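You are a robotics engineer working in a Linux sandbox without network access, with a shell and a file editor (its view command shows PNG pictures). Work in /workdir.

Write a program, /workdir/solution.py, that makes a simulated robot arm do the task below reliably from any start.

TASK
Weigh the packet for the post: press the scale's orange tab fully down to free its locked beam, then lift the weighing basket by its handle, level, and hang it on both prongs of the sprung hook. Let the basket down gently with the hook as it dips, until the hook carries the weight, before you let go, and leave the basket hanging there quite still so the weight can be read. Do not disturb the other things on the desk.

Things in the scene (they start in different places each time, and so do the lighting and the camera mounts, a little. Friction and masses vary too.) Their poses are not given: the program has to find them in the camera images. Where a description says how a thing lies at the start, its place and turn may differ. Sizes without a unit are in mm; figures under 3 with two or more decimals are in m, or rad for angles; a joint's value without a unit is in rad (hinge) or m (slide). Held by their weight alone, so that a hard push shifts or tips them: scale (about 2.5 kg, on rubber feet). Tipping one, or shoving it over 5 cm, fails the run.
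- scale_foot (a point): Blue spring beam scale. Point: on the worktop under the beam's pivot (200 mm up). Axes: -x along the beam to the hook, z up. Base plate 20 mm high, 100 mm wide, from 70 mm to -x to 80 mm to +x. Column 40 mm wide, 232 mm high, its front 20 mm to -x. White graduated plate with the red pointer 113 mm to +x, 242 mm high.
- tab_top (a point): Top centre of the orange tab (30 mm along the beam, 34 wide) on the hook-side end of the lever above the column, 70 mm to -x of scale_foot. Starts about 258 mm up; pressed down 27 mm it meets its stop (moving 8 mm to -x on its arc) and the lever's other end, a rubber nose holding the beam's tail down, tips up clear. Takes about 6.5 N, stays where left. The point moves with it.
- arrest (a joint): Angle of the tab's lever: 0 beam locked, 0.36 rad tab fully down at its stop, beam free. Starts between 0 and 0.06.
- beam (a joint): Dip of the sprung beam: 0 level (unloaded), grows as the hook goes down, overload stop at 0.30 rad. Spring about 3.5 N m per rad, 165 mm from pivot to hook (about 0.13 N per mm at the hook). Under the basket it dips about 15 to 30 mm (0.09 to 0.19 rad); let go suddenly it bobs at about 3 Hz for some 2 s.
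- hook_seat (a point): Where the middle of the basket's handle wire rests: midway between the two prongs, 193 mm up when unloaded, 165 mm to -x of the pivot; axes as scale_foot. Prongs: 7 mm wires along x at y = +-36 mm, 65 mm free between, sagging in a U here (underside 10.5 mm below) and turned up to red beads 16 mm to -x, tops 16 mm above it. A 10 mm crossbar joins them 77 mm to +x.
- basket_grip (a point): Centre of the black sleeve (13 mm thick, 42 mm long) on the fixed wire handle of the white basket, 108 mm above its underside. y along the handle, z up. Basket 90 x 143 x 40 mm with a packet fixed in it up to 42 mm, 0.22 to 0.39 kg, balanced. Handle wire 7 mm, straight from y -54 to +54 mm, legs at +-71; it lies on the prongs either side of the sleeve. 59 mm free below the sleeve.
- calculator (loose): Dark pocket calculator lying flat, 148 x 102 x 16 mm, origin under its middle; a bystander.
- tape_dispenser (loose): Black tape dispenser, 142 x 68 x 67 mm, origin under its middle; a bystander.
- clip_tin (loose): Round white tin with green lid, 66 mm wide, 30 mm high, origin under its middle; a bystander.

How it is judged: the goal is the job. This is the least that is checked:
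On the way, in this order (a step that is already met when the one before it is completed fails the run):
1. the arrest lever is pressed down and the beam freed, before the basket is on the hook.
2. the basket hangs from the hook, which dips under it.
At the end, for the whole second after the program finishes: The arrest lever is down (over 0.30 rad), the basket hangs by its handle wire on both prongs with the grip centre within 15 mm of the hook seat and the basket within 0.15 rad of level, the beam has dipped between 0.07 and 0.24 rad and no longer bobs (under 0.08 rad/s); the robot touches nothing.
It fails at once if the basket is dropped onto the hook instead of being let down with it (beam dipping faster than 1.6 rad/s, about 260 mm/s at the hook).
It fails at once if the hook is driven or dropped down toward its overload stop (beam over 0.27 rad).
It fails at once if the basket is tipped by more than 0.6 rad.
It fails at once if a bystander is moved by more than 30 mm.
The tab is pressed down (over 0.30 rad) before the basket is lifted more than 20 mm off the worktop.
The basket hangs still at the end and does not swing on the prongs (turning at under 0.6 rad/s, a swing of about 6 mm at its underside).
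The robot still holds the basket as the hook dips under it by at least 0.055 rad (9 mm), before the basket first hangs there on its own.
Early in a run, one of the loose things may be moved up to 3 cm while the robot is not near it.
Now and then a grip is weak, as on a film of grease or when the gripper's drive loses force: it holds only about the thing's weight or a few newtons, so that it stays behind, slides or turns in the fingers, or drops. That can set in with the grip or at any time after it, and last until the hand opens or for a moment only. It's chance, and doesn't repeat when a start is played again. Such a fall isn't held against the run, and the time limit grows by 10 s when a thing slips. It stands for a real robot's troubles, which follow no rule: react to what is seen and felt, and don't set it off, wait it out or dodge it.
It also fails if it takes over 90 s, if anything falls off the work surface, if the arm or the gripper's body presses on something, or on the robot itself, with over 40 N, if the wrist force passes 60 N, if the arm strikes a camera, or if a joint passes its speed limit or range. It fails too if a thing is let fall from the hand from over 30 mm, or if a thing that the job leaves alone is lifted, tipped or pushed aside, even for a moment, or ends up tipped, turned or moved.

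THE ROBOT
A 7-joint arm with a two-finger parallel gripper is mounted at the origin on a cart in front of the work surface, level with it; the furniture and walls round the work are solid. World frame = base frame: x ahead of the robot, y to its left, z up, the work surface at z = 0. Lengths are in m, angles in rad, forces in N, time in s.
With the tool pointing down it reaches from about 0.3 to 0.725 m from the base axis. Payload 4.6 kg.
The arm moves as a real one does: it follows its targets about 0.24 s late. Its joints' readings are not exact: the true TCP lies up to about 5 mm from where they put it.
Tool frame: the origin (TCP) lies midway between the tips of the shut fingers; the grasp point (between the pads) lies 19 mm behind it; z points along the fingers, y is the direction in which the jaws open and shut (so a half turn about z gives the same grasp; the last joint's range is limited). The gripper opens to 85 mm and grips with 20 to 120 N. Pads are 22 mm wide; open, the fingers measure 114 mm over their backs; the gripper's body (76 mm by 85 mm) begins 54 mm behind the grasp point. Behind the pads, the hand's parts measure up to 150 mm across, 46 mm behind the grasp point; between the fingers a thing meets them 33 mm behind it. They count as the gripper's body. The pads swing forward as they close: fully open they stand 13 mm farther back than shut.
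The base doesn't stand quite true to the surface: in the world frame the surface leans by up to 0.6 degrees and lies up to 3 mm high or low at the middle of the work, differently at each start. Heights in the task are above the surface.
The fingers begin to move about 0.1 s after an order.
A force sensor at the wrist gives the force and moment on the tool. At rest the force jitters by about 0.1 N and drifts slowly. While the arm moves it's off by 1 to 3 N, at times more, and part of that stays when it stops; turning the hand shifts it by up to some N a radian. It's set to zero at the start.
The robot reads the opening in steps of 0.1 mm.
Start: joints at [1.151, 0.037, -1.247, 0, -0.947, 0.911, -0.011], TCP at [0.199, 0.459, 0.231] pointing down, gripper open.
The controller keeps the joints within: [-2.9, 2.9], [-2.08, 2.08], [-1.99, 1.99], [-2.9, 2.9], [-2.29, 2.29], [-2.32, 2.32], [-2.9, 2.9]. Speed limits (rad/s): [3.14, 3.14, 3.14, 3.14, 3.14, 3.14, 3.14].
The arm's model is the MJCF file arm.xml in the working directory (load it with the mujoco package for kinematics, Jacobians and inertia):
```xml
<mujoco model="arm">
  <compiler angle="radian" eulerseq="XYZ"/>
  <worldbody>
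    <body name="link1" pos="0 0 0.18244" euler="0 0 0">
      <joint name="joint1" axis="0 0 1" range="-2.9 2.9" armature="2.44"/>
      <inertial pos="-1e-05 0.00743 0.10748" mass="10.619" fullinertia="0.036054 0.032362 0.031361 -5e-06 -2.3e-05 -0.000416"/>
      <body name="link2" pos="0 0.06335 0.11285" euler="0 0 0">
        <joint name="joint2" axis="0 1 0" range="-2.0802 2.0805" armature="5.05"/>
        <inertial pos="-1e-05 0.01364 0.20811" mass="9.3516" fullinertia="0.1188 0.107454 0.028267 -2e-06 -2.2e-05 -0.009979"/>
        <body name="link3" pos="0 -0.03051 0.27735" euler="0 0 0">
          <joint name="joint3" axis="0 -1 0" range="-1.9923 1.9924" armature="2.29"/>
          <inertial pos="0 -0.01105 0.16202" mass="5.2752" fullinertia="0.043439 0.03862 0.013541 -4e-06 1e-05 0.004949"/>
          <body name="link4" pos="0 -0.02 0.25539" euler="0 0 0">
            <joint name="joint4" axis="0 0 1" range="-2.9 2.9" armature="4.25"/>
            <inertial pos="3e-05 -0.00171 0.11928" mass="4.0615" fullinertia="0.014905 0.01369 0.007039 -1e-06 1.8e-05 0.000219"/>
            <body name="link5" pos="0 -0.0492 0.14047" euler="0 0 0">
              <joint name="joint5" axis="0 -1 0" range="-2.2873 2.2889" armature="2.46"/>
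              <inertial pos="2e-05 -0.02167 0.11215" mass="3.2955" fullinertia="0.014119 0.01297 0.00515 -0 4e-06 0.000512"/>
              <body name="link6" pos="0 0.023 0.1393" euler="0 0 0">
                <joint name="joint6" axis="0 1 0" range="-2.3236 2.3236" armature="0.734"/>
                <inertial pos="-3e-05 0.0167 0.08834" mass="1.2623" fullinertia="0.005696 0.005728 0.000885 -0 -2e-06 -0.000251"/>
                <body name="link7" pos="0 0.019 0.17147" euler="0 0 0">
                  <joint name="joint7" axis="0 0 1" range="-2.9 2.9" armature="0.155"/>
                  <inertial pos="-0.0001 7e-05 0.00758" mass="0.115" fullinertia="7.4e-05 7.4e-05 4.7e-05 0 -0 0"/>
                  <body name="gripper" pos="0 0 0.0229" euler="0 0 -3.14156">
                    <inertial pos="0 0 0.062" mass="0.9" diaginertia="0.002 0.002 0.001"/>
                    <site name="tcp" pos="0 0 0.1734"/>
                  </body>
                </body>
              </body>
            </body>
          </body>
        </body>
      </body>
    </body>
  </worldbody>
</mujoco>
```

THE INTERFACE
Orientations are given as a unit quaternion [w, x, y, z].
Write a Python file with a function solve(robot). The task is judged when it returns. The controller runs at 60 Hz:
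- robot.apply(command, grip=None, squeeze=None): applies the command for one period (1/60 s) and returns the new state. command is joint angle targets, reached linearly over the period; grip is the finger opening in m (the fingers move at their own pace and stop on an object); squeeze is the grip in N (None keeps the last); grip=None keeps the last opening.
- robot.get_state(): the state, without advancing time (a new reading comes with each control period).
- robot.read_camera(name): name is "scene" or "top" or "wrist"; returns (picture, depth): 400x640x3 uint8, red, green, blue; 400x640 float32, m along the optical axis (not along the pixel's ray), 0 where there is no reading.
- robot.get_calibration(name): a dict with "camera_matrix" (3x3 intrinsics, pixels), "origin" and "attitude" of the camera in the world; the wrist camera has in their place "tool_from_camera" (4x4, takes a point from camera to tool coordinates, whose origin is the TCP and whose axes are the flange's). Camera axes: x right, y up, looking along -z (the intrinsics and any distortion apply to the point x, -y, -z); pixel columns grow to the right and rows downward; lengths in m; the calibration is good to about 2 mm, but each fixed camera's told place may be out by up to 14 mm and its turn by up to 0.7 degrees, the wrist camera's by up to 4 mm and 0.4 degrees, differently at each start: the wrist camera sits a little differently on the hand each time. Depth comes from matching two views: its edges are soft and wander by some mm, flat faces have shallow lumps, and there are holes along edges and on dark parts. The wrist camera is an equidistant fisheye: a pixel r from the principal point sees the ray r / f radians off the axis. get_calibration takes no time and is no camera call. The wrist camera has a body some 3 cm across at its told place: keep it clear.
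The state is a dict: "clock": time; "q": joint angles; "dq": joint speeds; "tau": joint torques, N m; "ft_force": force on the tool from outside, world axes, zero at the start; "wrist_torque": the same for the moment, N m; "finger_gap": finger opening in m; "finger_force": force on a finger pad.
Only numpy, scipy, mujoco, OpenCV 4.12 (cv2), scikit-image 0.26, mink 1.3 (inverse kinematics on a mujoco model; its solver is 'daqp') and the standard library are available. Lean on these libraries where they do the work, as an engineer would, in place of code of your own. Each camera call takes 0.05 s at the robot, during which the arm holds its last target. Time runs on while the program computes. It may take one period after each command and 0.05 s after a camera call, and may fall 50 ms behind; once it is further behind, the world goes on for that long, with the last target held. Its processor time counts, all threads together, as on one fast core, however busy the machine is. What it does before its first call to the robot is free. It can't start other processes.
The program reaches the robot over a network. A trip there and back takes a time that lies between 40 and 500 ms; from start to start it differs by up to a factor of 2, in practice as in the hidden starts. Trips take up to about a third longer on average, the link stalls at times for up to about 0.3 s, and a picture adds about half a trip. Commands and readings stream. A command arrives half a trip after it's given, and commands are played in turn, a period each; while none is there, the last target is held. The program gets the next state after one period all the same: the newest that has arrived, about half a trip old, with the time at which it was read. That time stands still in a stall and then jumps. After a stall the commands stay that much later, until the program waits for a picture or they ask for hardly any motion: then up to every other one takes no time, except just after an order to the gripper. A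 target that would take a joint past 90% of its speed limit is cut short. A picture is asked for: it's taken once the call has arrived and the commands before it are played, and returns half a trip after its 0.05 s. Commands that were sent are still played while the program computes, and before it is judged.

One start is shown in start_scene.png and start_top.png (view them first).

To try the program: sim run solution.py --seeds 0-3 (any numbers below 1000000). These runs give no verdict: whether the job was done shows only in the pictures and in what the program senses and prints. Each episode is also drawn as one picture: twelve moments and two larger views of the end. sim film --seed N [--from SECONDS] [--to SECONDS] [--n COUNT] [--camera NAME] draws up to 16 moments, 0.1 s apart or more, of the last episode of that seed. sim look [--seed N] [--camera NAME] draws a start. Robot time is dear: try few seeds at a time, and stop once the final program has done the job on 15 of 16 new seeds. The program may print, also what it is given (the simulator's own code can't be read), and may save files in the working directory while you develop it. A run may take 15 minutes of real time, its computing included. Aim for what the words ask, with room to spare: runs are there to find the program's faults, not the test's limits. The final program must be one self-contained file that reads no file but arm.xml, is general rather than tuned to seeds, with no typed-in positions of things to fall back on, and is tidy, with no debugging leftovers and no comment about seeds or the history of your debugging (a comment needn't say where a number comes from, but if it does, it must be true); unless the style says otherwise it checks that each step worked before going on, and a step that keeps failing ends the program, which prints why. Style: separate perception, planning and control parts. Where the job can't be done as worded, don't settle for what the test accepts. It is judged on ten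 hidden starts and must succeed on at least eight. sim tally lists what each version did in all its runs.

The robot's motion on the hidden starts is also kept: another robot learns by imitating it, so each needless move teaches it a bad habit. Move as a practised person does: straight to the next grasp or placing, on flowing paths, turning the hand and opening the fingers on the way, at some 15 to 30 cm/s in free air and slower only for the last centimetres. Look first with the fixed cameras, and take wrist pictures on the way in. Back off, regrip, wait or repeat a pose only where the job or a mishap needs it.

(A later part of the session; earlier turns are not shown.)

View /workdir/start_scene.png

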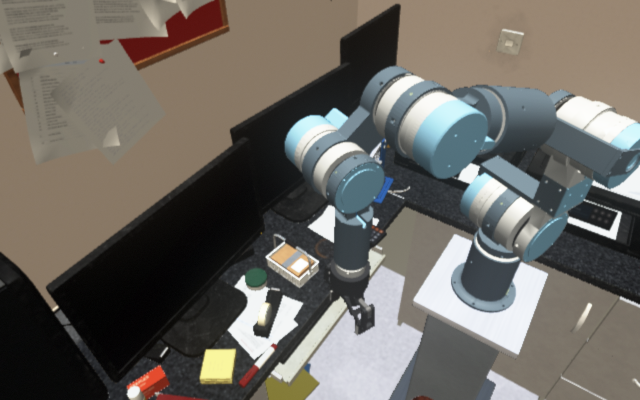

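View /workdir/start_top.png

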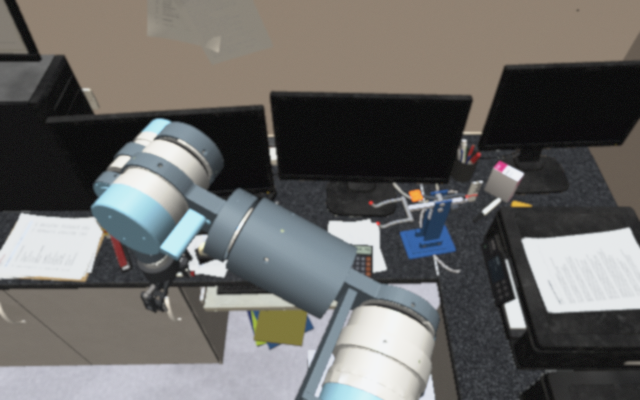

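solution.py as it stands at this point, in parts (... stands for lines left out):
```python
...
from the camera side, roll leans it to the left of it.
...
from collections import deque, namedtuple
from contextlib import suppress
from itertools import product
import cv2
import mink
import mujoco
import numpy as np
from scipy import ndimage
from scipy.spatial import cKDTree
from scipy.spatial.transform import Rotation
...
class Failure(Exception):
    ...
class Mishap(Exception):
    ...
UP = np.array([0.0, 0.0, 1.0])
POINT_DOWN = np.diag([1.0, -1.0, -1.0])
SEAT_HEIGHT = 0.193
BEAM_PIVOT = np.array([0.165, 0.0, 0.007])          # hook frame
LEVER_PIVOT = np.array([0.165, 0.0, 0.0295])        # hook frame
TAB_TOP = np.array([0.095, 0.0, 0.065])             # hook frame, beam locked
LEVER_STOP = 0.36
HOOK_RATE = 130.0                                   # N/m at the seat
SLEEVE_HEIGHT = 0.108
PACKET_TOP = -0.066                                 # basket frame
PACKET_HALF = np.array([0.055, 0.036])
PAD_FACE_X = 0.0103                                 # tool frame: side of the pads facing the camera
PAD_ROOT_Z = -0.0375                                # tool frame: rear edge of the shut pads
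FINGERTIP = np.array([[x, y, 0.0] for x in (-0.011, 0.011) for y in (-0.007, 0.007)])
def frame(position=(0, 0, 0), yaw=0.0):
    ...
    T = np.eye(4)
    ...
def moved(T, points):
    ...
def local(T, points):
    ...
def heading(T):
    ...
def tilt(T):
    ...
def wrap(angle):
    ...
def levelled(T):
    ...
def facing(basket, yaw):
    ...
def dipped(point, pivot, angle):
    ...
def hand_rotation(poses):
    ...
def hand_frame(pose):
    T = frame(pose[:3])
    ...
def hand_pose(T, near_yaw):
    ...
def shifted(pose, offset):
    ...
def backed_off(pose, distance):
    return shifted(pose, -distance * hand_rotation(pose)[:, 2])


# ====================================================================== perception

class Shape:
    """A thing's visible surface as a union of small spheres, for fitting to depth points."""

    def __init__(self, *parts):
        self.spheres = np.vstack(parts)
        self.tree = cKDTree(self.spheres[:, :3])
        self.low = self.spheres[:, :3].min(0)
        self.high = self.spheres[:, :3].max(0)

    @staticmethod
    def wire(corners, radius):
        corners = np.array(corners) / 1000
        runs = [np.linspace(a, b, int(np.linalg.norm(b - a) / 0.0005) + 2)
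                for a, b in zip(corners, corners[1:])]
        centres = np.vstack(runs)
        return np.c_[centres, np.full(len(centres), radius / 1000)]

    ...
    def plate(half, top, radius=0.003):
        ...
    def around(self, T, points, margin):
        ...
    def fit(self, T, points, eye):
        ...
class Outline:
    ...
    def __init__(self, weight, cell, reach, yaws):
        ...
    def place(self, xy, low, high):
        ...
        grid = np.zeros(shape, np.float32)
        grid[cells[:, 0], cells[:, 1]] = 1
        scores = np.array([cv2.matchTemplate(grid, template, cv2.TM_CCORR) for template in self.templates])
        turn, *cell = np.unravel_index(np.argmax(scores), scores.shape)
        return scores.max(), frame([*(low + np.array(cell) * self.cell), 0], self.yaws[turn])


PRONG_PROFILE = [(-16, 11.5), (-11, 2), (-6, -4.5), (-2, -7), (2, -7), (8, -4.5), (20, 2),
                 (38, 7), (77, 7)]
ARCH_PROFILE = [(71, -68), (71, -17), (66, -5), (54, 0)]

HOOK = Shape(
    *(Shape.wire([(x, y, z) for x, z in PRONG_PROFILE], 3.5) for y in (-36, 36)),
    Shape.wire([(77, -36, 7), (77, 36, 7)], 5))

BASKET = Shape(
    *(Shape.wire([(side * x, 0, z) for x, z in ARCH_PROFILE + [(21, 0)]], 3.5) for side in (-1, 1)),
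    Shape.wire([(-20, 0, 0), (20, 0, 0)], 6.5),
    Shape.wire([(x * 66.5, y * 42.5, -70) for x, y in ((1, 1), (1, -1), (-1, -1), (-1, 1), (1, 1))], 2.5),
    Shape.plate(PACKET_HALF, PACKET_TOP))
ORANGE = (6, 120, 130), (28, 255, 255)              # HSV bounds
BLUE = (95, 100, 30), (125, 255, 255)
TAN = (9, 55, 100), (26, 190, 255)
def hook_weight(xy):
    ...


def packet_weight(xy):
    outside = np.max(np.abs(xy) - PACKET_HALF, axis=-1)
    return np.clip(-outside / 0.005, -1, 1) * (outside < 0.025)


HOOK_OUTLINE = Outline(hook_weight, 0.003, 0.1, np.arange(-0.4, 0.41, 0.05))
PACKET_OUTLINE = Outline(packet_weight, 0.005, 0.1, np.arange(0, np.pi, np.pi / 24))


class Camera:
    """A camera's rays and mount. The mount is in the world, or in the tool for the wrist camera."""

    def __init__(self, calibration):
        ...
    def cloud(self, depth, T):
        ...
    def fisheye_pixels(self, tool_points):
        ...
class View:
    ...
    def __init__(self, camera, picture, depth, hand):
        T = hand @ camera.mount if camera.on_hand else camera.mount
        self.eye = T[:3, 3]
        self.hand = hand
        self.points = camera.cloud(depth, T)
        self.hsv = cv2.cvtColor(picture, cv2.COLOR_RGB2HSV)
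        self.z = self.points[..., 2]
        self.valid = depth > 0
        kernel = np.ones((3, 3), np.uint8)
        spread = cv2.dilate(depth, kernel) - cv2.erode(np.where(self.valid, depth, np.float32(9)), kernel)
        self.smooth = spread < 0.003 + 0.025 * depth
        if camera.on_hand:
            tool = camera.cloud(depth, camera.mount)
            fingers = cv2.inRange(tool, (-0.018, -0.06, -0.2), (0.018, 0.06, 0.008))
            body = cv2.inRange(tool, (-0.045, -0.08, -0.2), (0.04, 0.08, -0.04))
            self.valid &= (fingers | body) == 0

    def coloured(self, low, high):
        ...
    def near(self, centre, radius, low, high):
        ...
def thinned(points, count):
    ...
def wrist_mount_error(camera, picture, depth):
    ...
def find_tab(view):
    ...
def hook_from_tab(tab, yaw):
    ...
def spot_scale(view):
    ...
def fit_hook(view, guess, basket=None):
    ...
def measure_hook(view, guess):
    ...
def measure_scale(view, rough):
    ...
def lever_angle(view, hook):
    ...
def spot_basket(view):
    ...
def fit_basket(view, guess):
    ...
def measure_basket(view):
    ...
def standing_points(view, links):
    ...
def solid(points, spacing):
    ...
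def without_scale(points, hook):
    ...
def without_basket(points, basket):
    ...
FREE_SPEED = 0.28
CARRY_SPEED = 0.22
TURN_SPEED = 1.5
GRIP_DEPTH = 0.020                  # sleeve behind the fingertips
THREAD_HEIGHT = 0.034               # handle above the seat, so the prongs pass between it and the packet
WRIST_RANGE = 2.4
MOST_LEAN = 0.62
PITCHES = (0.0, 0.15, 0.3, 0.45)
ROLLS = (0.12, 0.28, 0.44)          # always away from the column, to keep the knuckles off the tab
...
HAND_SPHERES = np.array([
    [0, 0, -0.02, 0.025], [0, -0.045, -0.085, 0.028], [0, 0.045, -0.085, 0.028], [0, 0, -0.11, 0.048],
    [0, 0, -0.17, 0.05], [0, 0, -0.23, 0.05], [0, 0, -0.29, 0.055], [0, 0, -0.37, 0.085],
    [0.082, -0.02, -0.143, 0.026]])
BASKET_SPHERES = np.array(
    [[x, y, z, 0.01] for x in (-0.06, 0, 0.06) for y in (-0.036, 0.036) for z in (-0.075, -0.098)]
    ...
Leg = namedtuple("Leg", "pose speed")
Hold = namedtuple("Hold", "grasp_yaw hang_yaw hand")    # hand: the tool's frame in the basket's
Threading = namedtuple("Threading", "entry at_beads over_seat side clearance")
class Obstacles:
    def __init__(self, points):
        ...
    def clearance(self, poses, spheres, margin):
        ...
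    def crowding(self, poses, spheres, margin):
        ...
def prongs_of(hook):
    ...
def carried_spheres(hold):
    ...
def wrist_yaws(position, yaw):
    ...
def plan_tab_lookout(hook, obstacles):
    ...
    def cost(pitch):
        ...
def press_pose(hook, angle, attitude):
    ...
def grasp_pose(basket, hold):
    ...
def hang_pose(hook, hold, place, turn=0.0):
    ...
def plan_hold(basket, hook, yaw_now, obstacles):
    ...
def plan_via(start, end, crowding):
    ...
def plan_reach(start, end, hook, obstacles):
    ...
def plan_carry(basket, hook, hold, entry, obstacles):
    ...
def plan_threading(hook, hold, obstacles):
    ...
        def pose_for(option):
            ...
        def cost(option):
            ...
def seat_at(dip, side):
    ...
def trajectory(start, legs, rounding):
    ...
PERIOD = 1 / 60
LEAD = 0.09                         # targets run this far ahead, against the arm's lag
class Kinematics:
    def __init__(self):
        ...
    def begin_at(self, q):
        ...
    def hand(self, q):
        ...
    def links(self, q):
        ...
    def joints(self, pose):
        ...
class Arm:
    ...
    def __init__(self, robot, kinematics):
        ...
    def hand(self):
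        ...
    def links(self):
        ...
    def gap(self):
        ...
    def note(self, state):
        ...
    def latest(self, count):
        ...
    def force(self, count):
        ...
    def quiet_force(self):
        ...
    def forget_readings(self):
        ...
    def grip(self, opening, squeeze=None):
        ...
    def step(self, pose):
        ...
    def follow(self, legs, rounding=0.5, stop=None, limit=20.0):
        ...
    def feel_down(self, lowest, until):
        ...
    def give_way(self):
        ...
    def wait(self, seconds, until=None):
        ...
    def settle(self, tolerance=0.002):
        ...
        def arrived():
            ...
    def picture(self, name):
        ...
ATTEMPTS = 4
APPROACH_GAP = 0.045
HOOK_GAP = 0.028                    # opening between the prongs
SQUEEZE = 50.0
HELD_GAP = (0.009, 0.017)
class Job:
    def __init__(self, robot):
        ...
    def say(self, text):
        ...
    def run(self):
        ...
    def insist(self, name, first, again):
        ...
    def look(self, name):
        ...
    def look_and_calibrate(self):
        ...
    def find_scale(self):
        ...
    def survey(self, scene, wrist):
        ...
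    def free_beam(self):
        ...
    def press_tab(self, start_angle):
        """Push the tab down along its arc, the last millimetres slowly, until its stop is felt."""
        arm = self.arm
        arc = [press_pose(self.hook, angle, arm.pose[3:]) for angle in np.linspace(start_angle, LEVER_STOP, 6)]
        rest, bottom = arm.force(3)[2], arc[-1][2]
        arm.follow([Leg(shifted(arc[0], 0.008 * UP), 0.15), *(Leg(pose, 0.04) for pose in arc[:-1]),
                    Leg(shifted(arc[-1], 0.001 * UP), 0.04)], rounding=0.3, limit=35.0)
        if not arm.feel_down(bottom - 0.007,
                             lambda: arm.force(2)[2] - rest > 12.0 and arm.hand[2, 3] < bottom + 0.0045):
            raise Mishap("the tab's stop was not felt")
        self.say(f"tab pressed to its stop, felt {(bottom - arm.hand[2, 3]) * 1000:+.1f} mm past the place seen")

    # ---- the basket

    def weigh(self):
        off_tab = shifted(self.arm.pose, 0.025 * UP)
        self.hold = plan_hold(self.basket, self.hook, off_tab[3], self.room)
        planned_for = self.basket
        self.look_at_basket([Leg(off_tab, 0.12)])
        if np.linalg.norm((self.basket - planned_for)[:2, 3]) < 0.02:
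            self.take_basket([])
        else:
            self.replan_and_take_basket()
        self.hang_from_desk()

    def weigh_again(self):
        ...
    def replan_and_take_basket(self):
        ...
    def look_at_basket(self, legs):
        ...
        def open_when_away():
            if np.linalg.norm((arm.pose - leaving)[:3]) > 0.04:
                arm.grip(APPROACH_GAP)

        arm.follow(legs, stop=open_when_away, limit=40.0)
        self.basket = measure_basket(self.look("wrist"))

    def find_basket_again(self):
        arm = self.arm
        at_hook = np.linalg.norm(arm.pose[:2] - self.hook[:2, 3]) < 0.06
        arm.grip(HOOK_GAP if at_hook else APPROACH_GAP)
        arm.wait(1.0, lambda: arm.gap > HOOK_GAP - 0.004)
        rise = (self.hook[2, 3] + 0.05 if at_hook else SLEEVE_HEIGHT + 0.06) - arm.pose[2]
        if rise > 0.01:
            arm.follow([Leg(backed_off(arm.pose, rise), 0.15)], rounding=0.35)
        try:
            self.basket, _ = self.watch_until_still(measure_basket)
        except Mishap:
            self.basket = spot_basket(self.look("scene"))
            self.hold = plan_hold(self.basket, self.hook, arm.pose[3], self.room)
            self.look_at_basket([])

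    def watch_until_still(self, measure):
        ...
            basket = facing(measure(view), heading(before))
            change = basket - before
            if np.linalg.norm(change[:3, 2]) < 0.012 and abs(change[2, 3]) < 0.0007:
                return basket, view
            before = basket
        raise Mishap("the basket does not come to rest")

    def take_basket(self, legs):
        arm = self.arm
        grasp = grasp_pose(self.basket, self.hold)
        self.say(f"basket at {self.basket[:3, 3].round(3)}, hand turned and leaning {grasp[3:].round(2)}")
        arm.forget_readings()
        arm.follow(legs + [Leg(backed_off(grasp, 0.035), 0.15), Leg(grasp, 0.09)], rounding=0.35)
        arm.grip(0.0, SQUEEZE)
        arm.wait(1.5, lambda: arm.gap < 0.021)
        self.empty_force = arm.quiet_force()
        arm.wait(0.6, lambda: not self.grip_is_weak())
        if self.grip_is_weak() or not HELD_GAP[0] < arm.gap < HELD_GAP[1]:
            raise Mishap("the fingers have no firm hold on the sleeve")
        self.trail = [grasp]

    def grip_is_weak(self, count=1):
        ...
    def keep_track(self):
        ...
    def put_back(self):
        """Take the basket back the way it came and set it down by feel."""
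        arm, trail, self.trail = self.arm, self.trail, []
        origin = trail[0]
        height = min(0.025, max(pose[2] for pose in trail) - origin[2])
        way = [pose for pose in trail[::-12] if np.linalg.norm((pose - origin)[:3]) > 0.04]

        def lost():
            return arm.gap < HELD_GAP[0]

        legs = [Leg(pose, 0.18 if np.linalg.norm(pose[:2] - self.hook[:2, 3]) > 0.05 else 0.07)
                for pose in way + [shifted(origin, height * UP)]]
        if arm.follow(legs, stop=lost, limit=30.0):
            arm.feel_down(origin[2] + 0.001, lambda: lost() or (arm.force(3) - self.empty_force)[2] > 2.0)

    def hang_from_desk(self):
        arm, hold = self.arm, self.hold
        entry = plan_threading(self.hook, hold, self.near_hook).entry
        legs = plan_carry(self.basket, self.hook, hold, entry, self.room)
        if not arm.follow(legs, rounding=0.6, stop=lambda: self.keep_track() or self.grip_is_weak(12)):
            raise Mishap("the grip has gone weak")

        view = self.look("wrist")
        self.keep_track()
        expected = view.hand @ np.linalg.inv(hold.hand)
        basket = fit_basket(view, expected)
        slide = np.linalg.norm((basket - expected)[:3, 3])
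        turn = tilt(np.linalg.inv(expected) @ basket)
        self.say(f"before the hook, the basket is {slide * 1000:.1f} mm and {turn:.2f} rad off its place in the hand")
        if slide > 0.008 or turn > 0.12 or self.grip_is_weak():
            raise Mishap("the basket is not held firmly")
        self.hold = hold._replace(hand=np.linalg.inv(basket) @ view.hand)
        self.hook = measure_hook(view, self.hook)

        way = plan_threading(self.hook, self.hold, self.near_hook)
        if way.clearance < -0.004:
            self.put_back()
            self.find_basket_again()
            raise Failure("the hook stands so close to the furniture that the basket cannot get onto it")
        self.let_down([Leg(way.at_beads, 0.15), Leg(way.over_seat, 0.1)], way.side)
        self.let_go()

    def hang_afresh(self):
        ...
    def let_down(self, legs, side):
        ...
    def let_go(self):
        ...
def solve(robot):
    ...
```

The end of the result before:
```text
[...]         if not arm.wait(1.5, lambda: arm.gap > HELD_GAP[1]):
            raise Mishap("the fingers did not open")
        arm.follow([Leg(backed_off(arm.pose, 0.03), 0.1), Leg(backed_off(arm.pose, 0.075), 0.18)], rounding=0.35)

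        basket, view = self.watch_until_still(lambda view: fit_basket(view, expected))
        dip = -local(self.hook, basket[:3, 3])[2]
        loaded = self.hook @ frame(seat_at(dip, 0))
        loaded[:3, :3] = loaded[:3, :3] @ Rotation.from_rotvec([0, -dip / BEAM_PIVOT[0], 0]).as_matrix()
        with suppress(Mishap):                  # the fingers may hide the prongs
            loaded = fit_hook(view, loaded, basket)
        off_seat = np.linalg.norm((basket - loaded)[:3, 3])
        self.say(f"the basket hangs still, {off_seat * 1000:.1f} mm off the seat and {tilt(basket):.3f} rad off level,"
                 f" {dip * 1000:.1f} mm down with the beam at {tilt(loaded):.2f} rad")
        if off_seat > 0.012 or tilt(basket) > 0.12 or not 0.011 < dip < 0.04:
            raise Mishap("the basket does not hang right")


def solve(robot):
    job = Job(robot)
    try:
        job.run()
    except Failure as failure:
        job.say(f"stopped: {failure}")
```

```bash
cd /workdir; wc -l solution.py; sed -n 325,800p solution.py
```

```text
1108 solution.py

def hook_from_tab(tab, yaw):
    return frame([tab[0], tab[1], SEAT_HEIGHT + TAB_TOP[2]], yaw) @ frame(-TAB_TOP)


def spot_scale(view):
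    """The hook's frame, roughly, from a fixed camera: the tab and the line of the beam."""
    tab = np.median(find_tab(view), axis=0)
    upper = view.near(tab, 0.19, tab[2] - 0.085, tab[2] + 0.01)
    beam = view.points[upper & (view.hsv[..., 2] > 70)][:, :2]
    column = view.points[upper & view.coloured(*BLUE)][:, :2]
    if len(column) < 10:
        raise Mishap("no blue column beside the orange tab")
    axis = column.mean(0) - tab[:2]
    for width in (0.07, 0.05, 0.04):
        across = np.array([-axis[1], axis[0]]) / np.linalg.norm(axis)
        band = beam[np.abs((beam - tab[:2]) @ across) < width]
        line = np.linalg.svd(band - band.mean(0), full_matrices=False)[2][0]
        axis = line * np.sign(line @ axis)
    return hook_from_tab(tab, np.arctan2(axis[1], axis[0]))


def fit_hook(view, guess, basket=None):
    """The hook's frame from a wrist picture, starting at a close guess. A hung basket is left out."""
    z = guess[2, 3]
    points = view.points[view.near(guess[:3, 3], 0.12, z - 0.025, z + 0.045) & view.smooth]
    points = points[HOOK.around(guess, points, 0.012)]
    if basket is not None:
        points = points[np.abs(local(basket, points)[:, 1]) > 0.009]
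    points = thinned(points, 800)
    hook, on_wire = HOOK.fit(guess, points, view.eye)
    if np.sum(on_wire[:, 0] < 0.03) < 30 or len(on_wire) < 0.5 * len(points):
        raise Mishap("the hook's prongs could not be made out")
    return hook


def measure_hook(view, guess):
    """The unloaded hook's frame from a wrist picture, within some centimetres of a guess."""
    z = guess[2, 3]
    points = local(guess, view.points[view.near(guess[:3, 3], 0.15, z - 0.012, z + 0.024) & view.smooth])
    _, shift = HOOK_OUTLINE.place(points[:, :2], np.full(2, -0.042), np.full(2, 0.042))
    hook = fit_hook(view, guess @ shift)
    if tilt(hook) > 0.08:
        raise Mishap("the hook does not look level")
    return levelled(hook)


def measure_scale(view, rough):
    """The hook's frame and the lever's angle, from a wrist picture taken above the tab."""
    tab = np.median(find_tab(view), axis=0)
    hook = measure_hook(view, hook_from_tab(tab, heading(rough)))
    return hook, lever_angle(view, hook)


def lever_angle(view, hook):
    """The arrest lever's angle, from the height of the tab's top face."""
    tab = local(hook, find_tab(view))
    tab = tab[np.abs(tab[:, 1]) < 0.012] - LEVER_PIVOT
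    if len(tab) < 15:
        raise Mishap("the orange tab is not over the beam")
    angles = np.arange(-0.05, 0.45, 0.004)
    normals = np.c_[-np.sin(angles), np.zeros_like(angles), np.cos(angles)]
    on_face = np.abs(thinned(tab, 400) @ normals.T - (TAB_TOP - LEVER_PIVOT)[2])
    return angles[np.argmax(np.exp(-(on_face / 0.0015) ** 2).sum(0))]


def spot_basket(view):
    """The basket's frame, roughly: the best match of the tan packet's outline, seen from above."""
    tan = view.points[view.coloured(*TAN) & view.near((0, 0), 0.75, 0.02, 0.18)].astype(float)
    if len(tan) < 60:
        raise Mishap("the basket is not in sight")
    covered, basket = PACKET_OUTLINE.place(tan[:, :2], tan[:, :2].min(0), tan[:, :2].max(0))
    if covered < 0.25:
        raise Mishap("the basket is not in sight")
    basket[2, 3] = np.median(tan[np.linalg.norm(tan[:, :2] - basket[:2, 3], axis=1) < 0.06, 2]) - PACKET_TOP
    return basket


def fit_basket(view, guess):
    """The basket's frame from a wrist picture, starting at a guess within a centimetre or so."""
    z = guess[2, 3]
    points = view.points[view.near(guess[:3, 3], 0.11, z - 0.1, z + 0.03) & view.smooth]
    points = points[BASKET.around(guess, points, 0.018)]
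    high = local(guess, points)[:, 2] > PACKET_TOP + 0.03
    points = np.vstack([thinned(points[high], 400), thinned(points[~high], 800)])
    basket, on_shape = BASKET.fit(guess, points, view.eye)
    if np.sum(on_shape[:, 2] > -0.02) < 80 or np.sum(on_shape[:, 2] < PACKET_TOP + 0.003) < 200:
        raise Mishap("the basket's handle could not be made out")
    return basket


def measure_basket(view):
    """The basket's frame from a wrist picture, wherever it stands or hangs."""
    guess = spot_basket(view)
    packet = view.points[view.near(guess[:3, 3], 0.05, 0.02, 0.18) & view.smooth & view.coloured(*TAN)]
    if len(packet) < 100:
        raise Mishap("too little of the packet is in sight")
    packet = thinned(packet, 600)
    for _ in range(4):
        centre = packet.mean(0)
        normal = np.linalg.svd(packet - centre, full_matrices=False)[2][2]
        error = np.abs((packet - centre) @ normal)
        packet = packet[error <= 2.5 * np.median(error)]
    top = guess[:3, 3] + PACKET_TOP * UP
    guess[:3, :3] = Rotation.align_vectors(normal * np.sign(normal[2]), UP)[0].as_matrix() @ guess[:3, :3]
    guess[:3, 3] = top - PACKET_TOP * guess[:3, 2]
    return fit_basket(view, guess)


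def standing_points(view, links):
    """A thinned cloud of what stands well above the desk, apart from the arm."""
    cell = 0.008
    mask = view.near((0, 0), 0.75, 0.055, 0.6) & view.smooth
    points = view.points[::2, ::2][mask[::2, ::2]]
    keys = np.floor(points / cell).astype(np.int64) @ [1, 1000, 1000000]
    points = points[np.unique(keys, return_index=True)[1]].astype(float)
    points = points[np.hypot(points[:, 0], points[:, 1]) > 0.28]
    if len(links):
        points = points[cKDTree(links).query(points, distance_upper_bound=0.14)[0] > 0.14]
    return points[cKDTree(points).query(points, 6, distance_upper_bound=0.02)[0][:, -1] < 0.02]


def solid(points, spacing):
    """The surfaces backed up away from the robot, so that their far side does not pass for free space."""
    outward = points * [1, 1, 0] / np.hypot(points[:, 0], points[:, 1])[:, None]
    return np.vstack([points + depth * outward for depth in np.arange(0, 0.1, spacing)])


def without_scale(points, hook):
    return points[np.any(np.abs(local(hook, points) - [0.13, 0, -0.06]) > [0.18, 0.056, 0.18], axis=1)]


def without_basket(points, basket):
    return points[np.any(np.abs(local(basket, points) - [0, 0, -0.04]) > [0.09, 0.06, 0.075], axis=1)]


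# ======================================================================== planning

FREE_SPEED = 0.28
CARRY_SPEED = 0.22
TURN_SPEED = 1.5
GRIP_DEPTH = 0.020                  # sleeve behind the fingertips
THREAD_HEIGHT = 0.034               # handle above the seat, so the prongs pass between it and the packet
WRIST_RANGE = 2.4
MOST_LEAN = 0.62
PITCHES = (0.0, 0.15, 0.3, 0.45)
ROLLS = (0.12, 0.28, 0.44)          # always away from the column, to keep the knuckles off the tab

# Spheres (x, y, z, radius) that cover the hand, its camera and the wrist, and the basket.
HAND_SPHERES = np.array([
    [0, 0, -0.02, 0.025], [0, -0.045, -0.085, 0.028], [0, 0.045, -0.085, 0.028], [0, 0, -0.11, 0.048],
    [0, 0, -0.17, 0.05], [0, 0, -0.23, 0.05], [0, 0, -0.29, 0.055], [0, 0, -0.37, 0.085],
    [0.082, -0.02, -0.143, 0.026]])
BASKET_SPHERES = np.array(
    [[x, y, z, 0.01] for x in (-0.06, 0, 0.06) for y in (-0.036, 0.036) for z in (-0.075, -0.098)]
    + [[x, 0, z, 0.005] for x in (-0.07, 0.07) for z in (-0.015, -0.04, -0.07)])

Leg = namedtuple("Leg", "pose speed")
Hold = namedtuple("Hold", "grasp_yaw hang_yaw hand")    # hand: the tool's frame in the basket's
Threading = namedtuple("Threading", "entry at_beads over_seat side clearance")


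class Obstacles:
    def __init__(self, points):
        self.tree = cKDTree(points, balanced_tree=False)

    def clearance(self, poses, spheres, margin):
        """For each hand pose, the least gap to the tool-frame spheres, up to the margin."""
        poses = np.atleast_2d(poses)
        centres = np.einsum("nij,kj->nki", hand_rotation(poses), spheres[:, :3]) + poses[:, None, :3]
        distance = self.tree.query(centres, distance_upper_bound=margin + spheres[:, 3].max())[0]
        return np.minimum((distance - spheres[:, 3]).min(1), margin)

    def crowding(self, poses, spheres, margin):
        """How far the spheres intrude on the margin: mean square over the poses, 1 for touching."""
        return np.mean((1 - self.clearance(poses, spheres, margin) / margin) ** 2)


def prongs_of(hook):
    return Obstacles(moved(hook, HOOK.spheres[::10, :3]))


def carried_spheres(hold):
    return np.c_[local(hold.hand, BASKET_SPHERES[:, :3]), BASKET_SPHERES[:, 3]]


def wrist_yaws(position, yaw):
    """The hand's yaws along a line, either way round, that the last joint can reach at position."""
    bearing = np.arctan2(position[1], position[0])
    turns = (wrap(yaw - bearing), wrap(yaw + np.pi - bearing))
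    return [bearing + turn for turn in sorted(turns, key=abs) if abs(turn) < WRIST_RANGE]


def plan_tab_lookout(hook, obstacles):
    """A pose above the tab, jaws along the beam, leaning only as far as the camera needs room."""
    tab = moved(hook, TAB_TOP)
    yaw = wrist_yaws(tab, heading(hook) + np.pi / 2)[0]

    def cost(pitch):
        poses = [np.r_[tab + z * UP, yaw, pitch, 0] for z in (-0.03, 0.05)]
        return 10 * obstacles.crowding(poses, HAND_SPHERES, 0.06) + pitch

    return backed_off(np.r_[moved(hook, TAB_TOP - [0.015, 0, 0]), yaw, min(PITCHES, key=cost), 0], 0.06)


def press_pose(hook, angle, attitude):
    """The pose in which the shut fingertips touch the middle of the tab at a lever angle."""
    top = dipped(TAB_TOP, LEVER_PIVOT, angle)
    normal = hook[:3, :3] @ (dipped(TAB_TOP + UP, LEVER_PIVOT, angle) - top)
    pose = np.r_[moved(hook, top), attitude]
    return shifted(pose, normal * np.max(-FINGERTIP @ hand_rotation(pose).T @ normal))


def grasp_pose(basket, hold):
    return hand_pose(facing(basket, hold.grasp_yaw) @ hold.hand, hold.grasp_yaw)


def hang_pose(hook, hold, place, turn=0.0):
    """The pose that holds the basket level, with its sleeve at a place in the hook's frame."""
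    return hand_pose(facing(hook @ frame(place, np.pi / 2 + turn), hold.hang_yaw) @ hold.hand, hold.hang_yaw)


def plan_hold(basket, hook, yaw_now, obstacles):
    """The side and lean of the hand on the sleeve that leave room both at the basket and at the hook."""
    prongs = prongs_of(hook)
    hang_yaw = wrist_yaws(hook[:3, 3], heading(hook) + np.pi / 2)[0]
    side = np.sign(np.sin(hang_yaw - heading(hook)))
    options = []
    for grasp_yaw, pitch, roll in product(wrist_yaws(basket[:3, 3], heading(basket)), PITCHES, ROLLS):
        if pitch + roll > MOST_LEAN:
            continue
        hand = hand_frame(backed_off(np.array([0, 0, 0, 0, pitch, side * roll]), -GRIP_DEPTH))
        hold = Hold(grasp_yaw, hang_yaw, hand)
        grasp = grasp_pose(basket, hold)
        at_basket = [grasp, backed_off(grasp, 0.07), shifted(grasp, 0.07 * UP)]
        at_hook = [hang_pose(hook, hold, place) for place in ([-0.05, 0, THREAD_HEIGHT], [0, 0, -0.03])]
        crowding = (obstacles.crowding(at_basket, HAND_SPHERES, 0.045)
                    + obstacles.crowding(at_hook, HAND_SPHERES, 0.045)
                    + prongs.crowding(at_basket, HAND_SPHERES[1:], 0.03))
        turning = abs(grasp_yaw - yaw_now) + abs(hang_yaw - grasp_yaw)
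        options.append((20 * crowding + 0.25 * turning + pitch + roll, hold))
    return min(options, key=lambda option: option[0])[1]


def plan_via(start, end, crowding):
    """A pose between two others, on the straight line unless crowding(poses) favours a bend."""
    options = []
    for share, inward, rise in product((0.25, 0.6), (0, 0.03, 0.06, 0.1), (0, 0.03)):
        via = start + share * (end - start)
        via = shifted(via, np.r_[-inward * via[:2] / np.linalg.norm(via[:2]), rise])
        poses = np.vstack([np.linspace(start, via, 6)[1:], np.linspace(via, end, 7)[1:-1]])
        options.append((10 * crowding(poses) + 4 * (inward + rise), via))
    return min(options, key=lambda option: option[0])[1]


def plan_reach(start, end, hook, obstacles):
    """Legs for the empty hand, staying high until it is past the prongs."""
    legs = []
    way = np.linalg.norm(end[:2] - start[:2])
    to_hook = np.linalg.norm(hook[:2, 3] - start[:2])
    if to_hook < 0.12 and start[2] > hook[2, 3] + 0.02:
        start = start + min((to_hook + 0.06) / (way + 1e-6), 0.9) * (end - start)
        start[2] = max(start[2], hook[2, 3] + 0.055)
        legs.append(Leg(start, FREE_SPEED))
    via = plan_via(start, end, lambda poses: obstacles.crowding(poses, HAND_SPHERES, 0.04))
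    return legs + [Leg(via, FREE_SPEED), Leg(end, FREE_SPEED)]


def plan_carry(basket, hook, hold, entry, obstacles):
    """Legs that lift the basket off the desk, clear of the prongs, and bring it before the hook."""
    legs = []
    basket = levelled(basket)
    x, y, _ = local(hook, basket[:3, 3])
    if x > -0.075 and abs(y) < 0.12:
        basket[:3, 3] += 0.025 * UP
        legs.append(Leg(grasp_pose(basket, hold), 0.1))
        basket[:3, 3] -= (x + 0.1) * hook[:3, 0]
        legs.append(Leg(grasp_pose(basket, hold), 0.15))
    basket[2, 3] = SLEEVE_HEIGHT + 0.07
    raised = grasp_pose(basket, hold)
    spheres = carried_spheres(hold)
    via = plan_via(raised, entry, lambda poses: obstacles.crowding(poses, HAND_SPHERES, 0.04)
                   + obstacles.crowding(poses, spheres, 0.025))
    return legs + [Leg(raised, 0.15), Leg(via, CARRY_SPEED), Leg(entry, CARRY_SPEED)]


def plan_threading(hook, hold, obstacles):
    """The basket's way onto the hook: in line with the beam, unless it needs room.

    It then keeps only as far off that line as the prongs and the fingers allow.
    """
    spheres = carried_spheres(hold)
    poses = []
    for x, slack, twist in ((-0.085, 0.08, 0.4), (-0.038, 0.018, 0.2), (0.0, 0.007, 0.1)):
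        def pose_for(option):
            return hang_pose(hook, hold, [x, option[0] * slack, THREAD_HEIGHT], option[1] * twist)

        def cost(option):
            return 10 * obstacles.crowding(pose_for(option), spheres, 0.012 + 0.15 * slack) + np.abs(option).sum()

        best = min(product(np.linspace(-1, 1, 9), (-1, 0, 1)), key=cost) if cost((0, 0)) > 0 else (0, 0)
        poses.append(pose_for(best))
    side = best[0] * slack
    way = np.vstack([poses, hang_pose(hook, hold, [0, side, 0])])
    return Threading(*poses, side, obstacles.clearance(way, spheres, 0.05).min())


def seat_at(dip, side):
    """The seat's place in the hook's frame when it is down by dip."""
    return dipped(np.array([0.0, side, 0.0]), BEAM_PIVOT, dip / BEAM_PIVOT[0])


def trajectory(start, legs, rounding):
    """A pose per period along the legs, with corners and changes of speed rounded over some seconds."""
    poses = np.array([start] + [leg.pose for leg in legs])
    steps = np.diff(poses, axis=0)
    spans = np.maximum(np.linalg.norm(steps[:, :3], axis=1) / [leg.speed for leg in legs],
                       np.linalg.norm(steps[:, 3:], axis=1) / TURN_SPEED)
    knots = np.r_[0, np.cumsum(spans + 1e-6)]
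    window = np.hanning(2 * round(rounding / PERIOD / 2) + 1)
    times = np.arange(-rounding, knots[-1] + rounding + 2 * PERIOD, PERIOD)
    return np.column_stack([np.convolve(np.interp(times, knots, column), window / window.sum(), "valid")
                            for column in poses.T])


# ========================================================================= control

PERIOD = 1 / 60
LEAD = 0.09                         # targets run this far ahead, against the arm's lag


class Kinematics:
    def __init__(self):
        self.model = mujoco.MjModel.from_xml_path("arm.xml")
        self.data = mujoco.MjData(self.model)
        self.configuration = mink.Configuration(self.model)
        self.reach = mink.FrameTask("tcp", "site", position_cost=1.0, orientation_cost=0.5)
        self.posture = mink.PostureTask(self.model, cost=2e-3 * np.array([0, 1, 2, 1, 1, 1, 0]))
        self.limits = [mink.ConfigurationLimit(self.model, min_distance_from_limits=0.1)]

    def begin_at(self, q):
        self.configuration.update(q)
        self.posture.set_target(q)

    def hand(self, q):
        self.data.qpos[:] = q
        mujoco.mj_kinematics(self.model, self.data)
        T = frame(self.data.site_xpos[0])
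        T[:3, :3] = self.data.site_xmat[0].reshape(3, 3)
        return T

    def links(self, q):
        """Points along the arm, from its base to the TCP."""
        tcp = self.hand(q)[:3, 3]
        joints = np.vstack([self.data.xpos, tcp])
        return np.vstack([np.linspace(a, b, 8) for a, b in zip(joints, joints[1:])])

    def joints(self, pose):
        """Joint angles for a pose close to the previous one."""
        self.reach.set_target(mink.SE3.from_matrix(hand_frame(pose)))
        for _ in range(2):
            step = mink.solve_ik(self.configuration, [self.reach, self.posture], 1.0, "daqp",
                                 damping=1e-6, limits=self.limits)
            self.configuration.integrate_inplace(step, 1.0)
        return self.configuration.q


class Arm:
    """Streams hand poses to the robot and keeps its latest readings."""

    def __init__(self, robot, kinematics):
        self.robot = robot
        self.kinematics = kinematics
        self.state = robot.get_state()
        self.readings = deque([self.state], maxlen=240)
        kinematics.begin_at(self.state["q"])
        self.pose = self.target = hand_pose(self.hand, self.state["q"][0])
        self.opening = self.squeeze = None

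    @property
    def hand(self):
        return self.kinematics.hand(self.state["q"])

    @property
    def links(self):
        return self.kinematics.links(self.state["q"])

    @property
    def gap(self):
        return self.state["finger_gap"]

    def note(self, state):
        if state["clock"] > self.state["clock"]:
            self.readings.append(state)
        self.state = state

    def latest(self, count):
        return list(self.readings)[-count:]

    def force(self, count):
        return np.mean([state["ft_force"] for state in self.latest(count)], axis=0)

    def quiet_force(self):
        """The force over those recent readings in which the arm moved least."""
        quiet = sorted(self.readings, key=lambda state: np.linalg.norm(state["dq"]))[:20]
        return np.mean([state["ft_force"] for state in quiet], axis=0)

    def forget_readings(self):
        self.readings.clear()
        self.readings.append(self.state)

    def grip(self, opening, squeeze=None):
        self.opening, self.squeeze = opening, squeeze

    def step(self, pose):
        """One period of the path, with the target a little ahead along it."""
        self.target = pose + LEAD * (pose - self.pose) / PERIOD
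        self.pose = pose
        self.note(self.robot.apply(self.kinematics.joints(self.target), grip=self.opening, squeeze=self.squeeze))
        self.opening = self.squeeze = None

    def follow(self, legs, rounding=0.5, stop=None, limit=20.0):
        """Move along the legs. Returns False if stop() ended the move early."""
        for pose in trajectory(self.pose, legs, rounding):
            self.step(pose)
            if np.linalg.norm(self.force(3)) > limit:
                self.give_way()
                raise Mishap("the hand met something unexpected")
            if stop is not None and stop():
                self.pose = self.target
                return False
        return True

    def feel_down(self, lowest, until):
        """Sink until something is felt, or to the height lowest. Returns whether it was felt.

        The target never gets far below where the hand was last read to be, which
        bounds the force however late the readings come.
        """
        for _ in range(round(8.0 / PERIOD)):
            if until():
                return True
            if self.hand[2, 3] < lowest:
                break
            room = self.pose[2] - (self.hand[2, 3] - 0.003)
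            self.pose = shifted(self.pose, -np.clip(room, 0, 0.012 * PERIOD) * UP)
            self.step(self.pose)
        return False

    def give_way(self):
        """Take the target back to where the hand was last felt to be, eased off along the force."""
        force = self.force(3)
        felt = shifted(hand_pose(self.hand, self.pose[3]), 0.008 * force / np.linalg.norm(force))
        for pose in np.linspace(self.target, felt, 10):
            self.pose = pose
            self.step(pose)
        self.wait(0.6)

    def wait(self, seconds, until=None):
        for _ in range(round(seconds / PERIOD)):
            self.step(self.pose)
            if until is not None and until():
                return True
        return False

    def settle(self, tolerance=0.002):
        target = hand_frame(self.pose)

        def arrived():
            error = self.hand - target
            return np.linalg.norm(error[:3, 3]) + 0.15 * np.linalg.norm(error[:3, :3]) < tolerance

        if not self.wait(2.0, arrived):
            raise Mishap("the hand did not reach its pose")

    def picture(self, name):
```

```bash
cd /workdir; python - <<'E'
s=open('solution.py').read()
def rep(a,b):
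    global s
    assert s.count(a)==1,a
    s=s.replace(a,b)
rep("Outline(hook_weight, 0.003, 0.1, np.arange(-0.4, 0.41, 0.05))","Outline(hook_weight, 0.004, 0.096, np.arange(-0.4, 0.41, 0.08))")
rep("        self.z = self.points[..., 2]\n","")
rep('''    def wire(corners, radius):
''','''    def wire(corners, radius):
        """Spheres along a bent wire whose corners and radius are given in mm."""
''')
rep('''PRONG_PROFILE = [(-16, 11.5), (-11, 2), (-6, -4.5), (-2, -7), (2, -7), (8, -4.5), (20, 2),
                 (38, 7), (77, 7)]''','''# Centre lines (x, z) in mm.
PRONG_PROFILE = [(-16, 11.5), (-11, 2), (-6, -4.5), (-2, -7), (2, -7), (8, -4.5), (20, 2), (38, 7), (77, 7)]''')
rep("self.hand[2, 3] - 0.003)","self.hand[2, 3] - 0.0025)")
rep("height = min(0.025, max(","height = min(0.03, max(")
rep('''        self.opening = self.squeeze = None

    @property''','''        self.opening = None                     # the opening last ordered
        self.order = {}                         # an order to the gripper that is still to be sent

    @property''')
rep('''        self.opening, self.squeeze = opening, squeeze
''','''        if opening != self.opening:
            self.opening, self.order = opening, {"grip": opening, "squeeze": squeeze}
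''')
rep('''        self.note(self.robot.apply(self.kinematics.joints(self.target), grip=self.opening, squeeze=self.squeeze))
        self.opening = self.squeeze = None
''','''        self.note(self.robot.apply(self.kinematics.joints(self.target), **self.order))
        self.order = {}
''')
rep('''        """Move along the legs. Returns False if stop() ended the move early."""''','''        """Move along the legs, calling stop() each period. Returns False if that ended the move early."""''')
rep('''        self.say(f"tab pressed to its stop, felt {(bottom - arm.hand[2, 3]) * 1000:+.1f} mm past the place seen")''',
'''        self.say(f"tab at its stop after {(arc[0][2] - arm.hand[2, 3]) * 1000:.0f} mm "
                 f"({(arc[0][2] - bottom) * 1000:.0f} expected)")''')
rep('''    def weigh(self):
''','''    def weigh(self):
        """From the pressed tab to the basket, and with the basket onto the hook."""
''')
rep('''    def find_basket_again(self):
''','''    def find_basket_again(self):
        """Open the fingers, draw back if they are low, and look for the basket."""
''')
rep('''    def take_basket(self, legs):
''','''    def take_basket(self, legs):
        """Go on from the legs down to the sleeve and grip it."""
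''')
rep('''    def hang_from_desk(self):
''','''    def hang_from_desk(self):
        """Carry the basket to just before the hook, check grip and hook in one picture, and hang it."""
''')
open('solution.py','w').write(s)
E
cd dev; python t7.py | cut -c1-150; cd ..; python -m pyflakes solution.py 2>/dev/null; awk 'length>120' solution.py; sim run solution.py --seeds 1000-1005
```

```text
0.2750 t0.126 a-0.006 dyaw-0.10 [0.5 0.1] fail0 | bask t0.135 [0.3 0.4] fail0 | entry [-10.   19.7  -0.6] -0.003 [0.2 0.1] fail0 | final [-0.2  1.5 -0
0.2797 t0.115 a0.014 dyaw0.09 [0. 0.] fail0 | bask t0.142 [1.  0.4] fail0 | entry [-2.   0.3 -0.5] 0.001 [0.1 0.1] fail0 | final [-84.4 -53.9 -17.5]th
0.2800 t0.074 a0.002 dyaw-0.12 [0.2 0.2] fail0 | bask t0.122 [0.6 0.5] fail0
0.2803 t0.096 a0.002 dyaw-0.06 [0.1 0.2] fail0 | bask t0.119 [0.3 0.3] fail0 | entry [-0.4  0.9 -1.2] 0.006 [0.2 0. ] fail0 | final [ 0.4  0.9 -0.3][ 
0.2837 t0.077 a0.034 dyaw-0.08 [0. 0.] fail0 | bask t0.145 [0.3 0.7] fail0 | entry [-0.5  2.4 -0.7] -0.000 [0.2 0.2] fail0 | final [ 0.3  1.2 -0.2][0.
0.2867 t0.112 a0.006 dyaw-0.08 [0.2 0.2] fail0 | bask t0.054 [0.2 0.5] fail0 | entry [ 0.1  1.3 -0.8] 0.008 [0.2 0.4] fail0 | final [-0.1  0.6 -0.1][ 
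0.2950 t0.073 a0.042 dyaw-0.08 [0.3 0. ] fail0 | bask t0.049 [0.4 0.3] fail0 | entry [-0.1  1.9 -1.3] -0.005 [0.1 0.1] fail0 | final [ 0.  -1.1 -0.1][
0.2962 t0.076 a0.026 dyaw-0.14 [0.2 0.1] fail0 | bask t0.040 [0.3 0.6] fail0 | entry [-22.8  -6.6  -1.2] 0.002 [0.2 0.2] fail0 | final [-0.1  0.6 -0.1
0.2973 t0.079 a0.018 dyaw-0.12 [0. 0.] fail0 | bask t0.061 [0.4 1.5] fail0 | entry [-0.3  2.5  0. ] -0.003 [0.2 0.2] fail0 | final [ 0.2  0.4 -0.1][ 0
0.2977 t0.090 a0.030 dyaw-0.11 [0. 0.] fail0 | bask t0.105 [0.5 0.3] fail0 | entry [-0.6  0.8 -0.2] 0.007 [0.2 0.1] fail0 | final [ 0.3  1.4 -0.2][-0.
0.2993 t0.072 a-0.002 dyaw-0.07 [0.5 0.7] fail0 | bask t0.050 [0.4 0.6] fail0 | entry [-1.5  1.2 -0.1] -0.011 [0.4 0.5] fail0 | final [ 0.4  2.1 -0.2]
0.3065 t0.090 a0.018 dyaw-0.08 [0.3 0.1] fail0 | bask t0.043 [0.3 0.6] fail0 | entry [-1.1  0.  -0. ] -0.005 [0.2 0.3] fail0 | final [ 0.5  0.2 -0.2][
0.3071 t0.071 a0.002 dyaw-0.09 [0.2 0.1] fail0 | bask t0.055 [0.4 0.5] fail0 | entry [-2.1  1.6 -0.1] -0.005 [0.3 0.3] fail0 | final [ 0.5  1.3 -0.3][
0.3107 t0.116 a0.014 dyaw-0.11 [0. 0.] fail0 | bask t0.039 [0.4 0.7] fail0 | entry [-1.1  0.2 -0.9] 0.004 [0.1 0.2] fail0 | final [ 0.5  0.8 -0.3][ 0.
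seed 1000: ran (21.19 s, 0.47 s of it while the program computed)
  peaks (forces smoothed over 0.04 s; joint_speed as a share of its limit): {'wrist_N': 19.96, 'joint_speed': 0.47}
  printed:
      3.6 s  hook at [ 0.485 -0.051  0.19 ], turned -1.35, lever at -0.03 rad
      5.8 s  tab at its stop after 26 mm (26 expected)
     10.3 s  basket at [0.488 0.214 0.101], hand turned and leaning [1.11 0.   0.13]
     14.5 s  before the hook, the basket is 1.5 mm and 0.00 rad off its place in the hand
     17.7 s  the hook carries the basket, 21.1 mm down
     19.9 s  the basket hangs still, 2.4 mm off the seat and 0.010 rad off level, 22.5 mm down with the beam at 0.15 rad
seed 1001: ran (20.87 s, 0.47 s of it while the program computed)
  peaks (forces smoothed over 0.04 s; joint_speed as a share of its limit): {'wrist_N': 23.65, 'joint_speed': 0.32}
  printed:
      4.0 s  hook at [ 0.451 -0.081  0.19 ], turned -1.29, lever at 0.01 rad
      6.9 s  tab at its stop after 26 mm (23 expected)
      9.7 s  basket at [0.433 0.241 0.105], hand turned and leaning [1.83 0.   0.11]
     13.9 s  before the hook, the basket is 0.9 mm and 0.00 rad off its place in the hand
     17.4 s  the hook carries the basket, 27.3 mm down
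     19.5 s  the basket hangs still, 1.7 mm off the seat and 0.014 rad off level, 27.4 mm down with the beam at 0.17 rad
seed 1002: ran (19.93 s, 0.45 s of it while the program computed)
  peaks (forces smoothed over 0.04 s; joint_speed as a share of its limit): {'wrist_N': 19.82, 'joint_speed': 0.57}
  printed:
      4.0 s  hook at [ 0.483 -0.059  0.192], turned -1.24, lever at -0.01 rad
      6.6 s  tab at its stop after 26 mm (25 expected)
      9.1 s  basket at [0.513 0.202 0.105], hand turned and leaning [-0.54  0.29  0.13]
     13.2 s  before the hook, the basket is 0.2 mm and 0.00 rad off its place in the hand
     16.4 s  the hook carries the basket, 23.3 mm down
     18.6 s  the basket hangs still, 1.6 mm off the seat and 0.009 rad off level, 24.5 mm down with the beam at 0.16 rad
seed 1003: ran (20.39 s, 0.3 s of it while the program computed)
  peaks (forces smoothed over 0.04 s; joint_speed as a share of its limit): {'wrist_N': 23.25, 'joint_speed': 0.25}
  printed:
      3.9 s  hook at [ 0.483 -0.087  0.19 ], turned -1.37, lever at 0.05 rad
      6.4 s  tab at its stop after 23 mm (21 expected)
      9.1 s  basket at [0.523 0.204 0.105], hand turned and leaning [1.33 0.01 0.11]
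     13.3 s  before the hook, the basket is 1.2 mm and 0.00 rad off its place in the hand
     16.7 s  the hook carries the basket, 24.6 mm down
     19.0 s  the basket hangs still, 2.4 mm off the seat and 0.012 rad off level, 23.9 mm down with the beam at 0.14 rad
seed 1004: ran (19.98 s, 0.23 s of it while the program computed)
  peaks (forces smoothed over 0.04 s; joint_speed as a share of its limit): {'wrist_N': 22.01, 'joint_speed': 0.5}
  printed:
      3.9 s  hook at [ 0.459 -0.065  0.188], turned -1.15, lever at 0.03 rad
      6.3 s  tab at its stop after 23 mm (23 expected)
      8.8 s  basket at [0.518 0.165 0.104], hand turned and leaning [-0.46  0.15  0.12]
     13.0 s  before the hook, the basket is 0.8 mm and 0.01 rad off its place in the hand
     16.3 s  the hook carries the basket, 21.7 mm down
     18.6 s  the basket hangs still, 1.7 mm off the seat and 0.004 rad off level, 21.9 mm down with the beam at 0.13 rad
seed 1005: ran (20.47 s, 0.25 s of it while the program computed)
  peaks (forces smoothed over 0.04 s; joint_speed as a share of its limit): {'wrist_N': 18.08, 'joint_speed': 0.87}
  printed:
      3.7 s  hook at [ 0.5   -0.075  0.188], turned -1.37, lever at 0.01 rad
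      6.5 s  tab at its stop after 26 mm (24 expected)
      9.0 s  basket at [0.517 0.185 0.103], hand turned and leaning [0.84 0.45 0.12]
     13.4 s  before the hook, the basket is 0.7 mm and 0.00 rad off its place in the hand
     17.1 s  the hook carries the basket, 24.8 mm down
     19.1 s  the basket hangs still, 1.3 mm off the seat and 0.011 rad off level, 25.3 mm down with the beam at 0.15 rad
seed 1000 drawn, picture: /workdir/pics/film_34_1000.png
seed 1001 drawn, picture: /workdir/pics/film_34_1001.png
seed 1002 drawn, picture: /workdir/pics/film_34_1002.png
seed 1003 drawn, picture: /workdir/pics/film_34_1003.png
seed 1004 drawn, picture: /workdir/pics/film_34_1004.png
seed 1005 drawn, picture: /workdir/pics/film_34_1005.png
6 run
```

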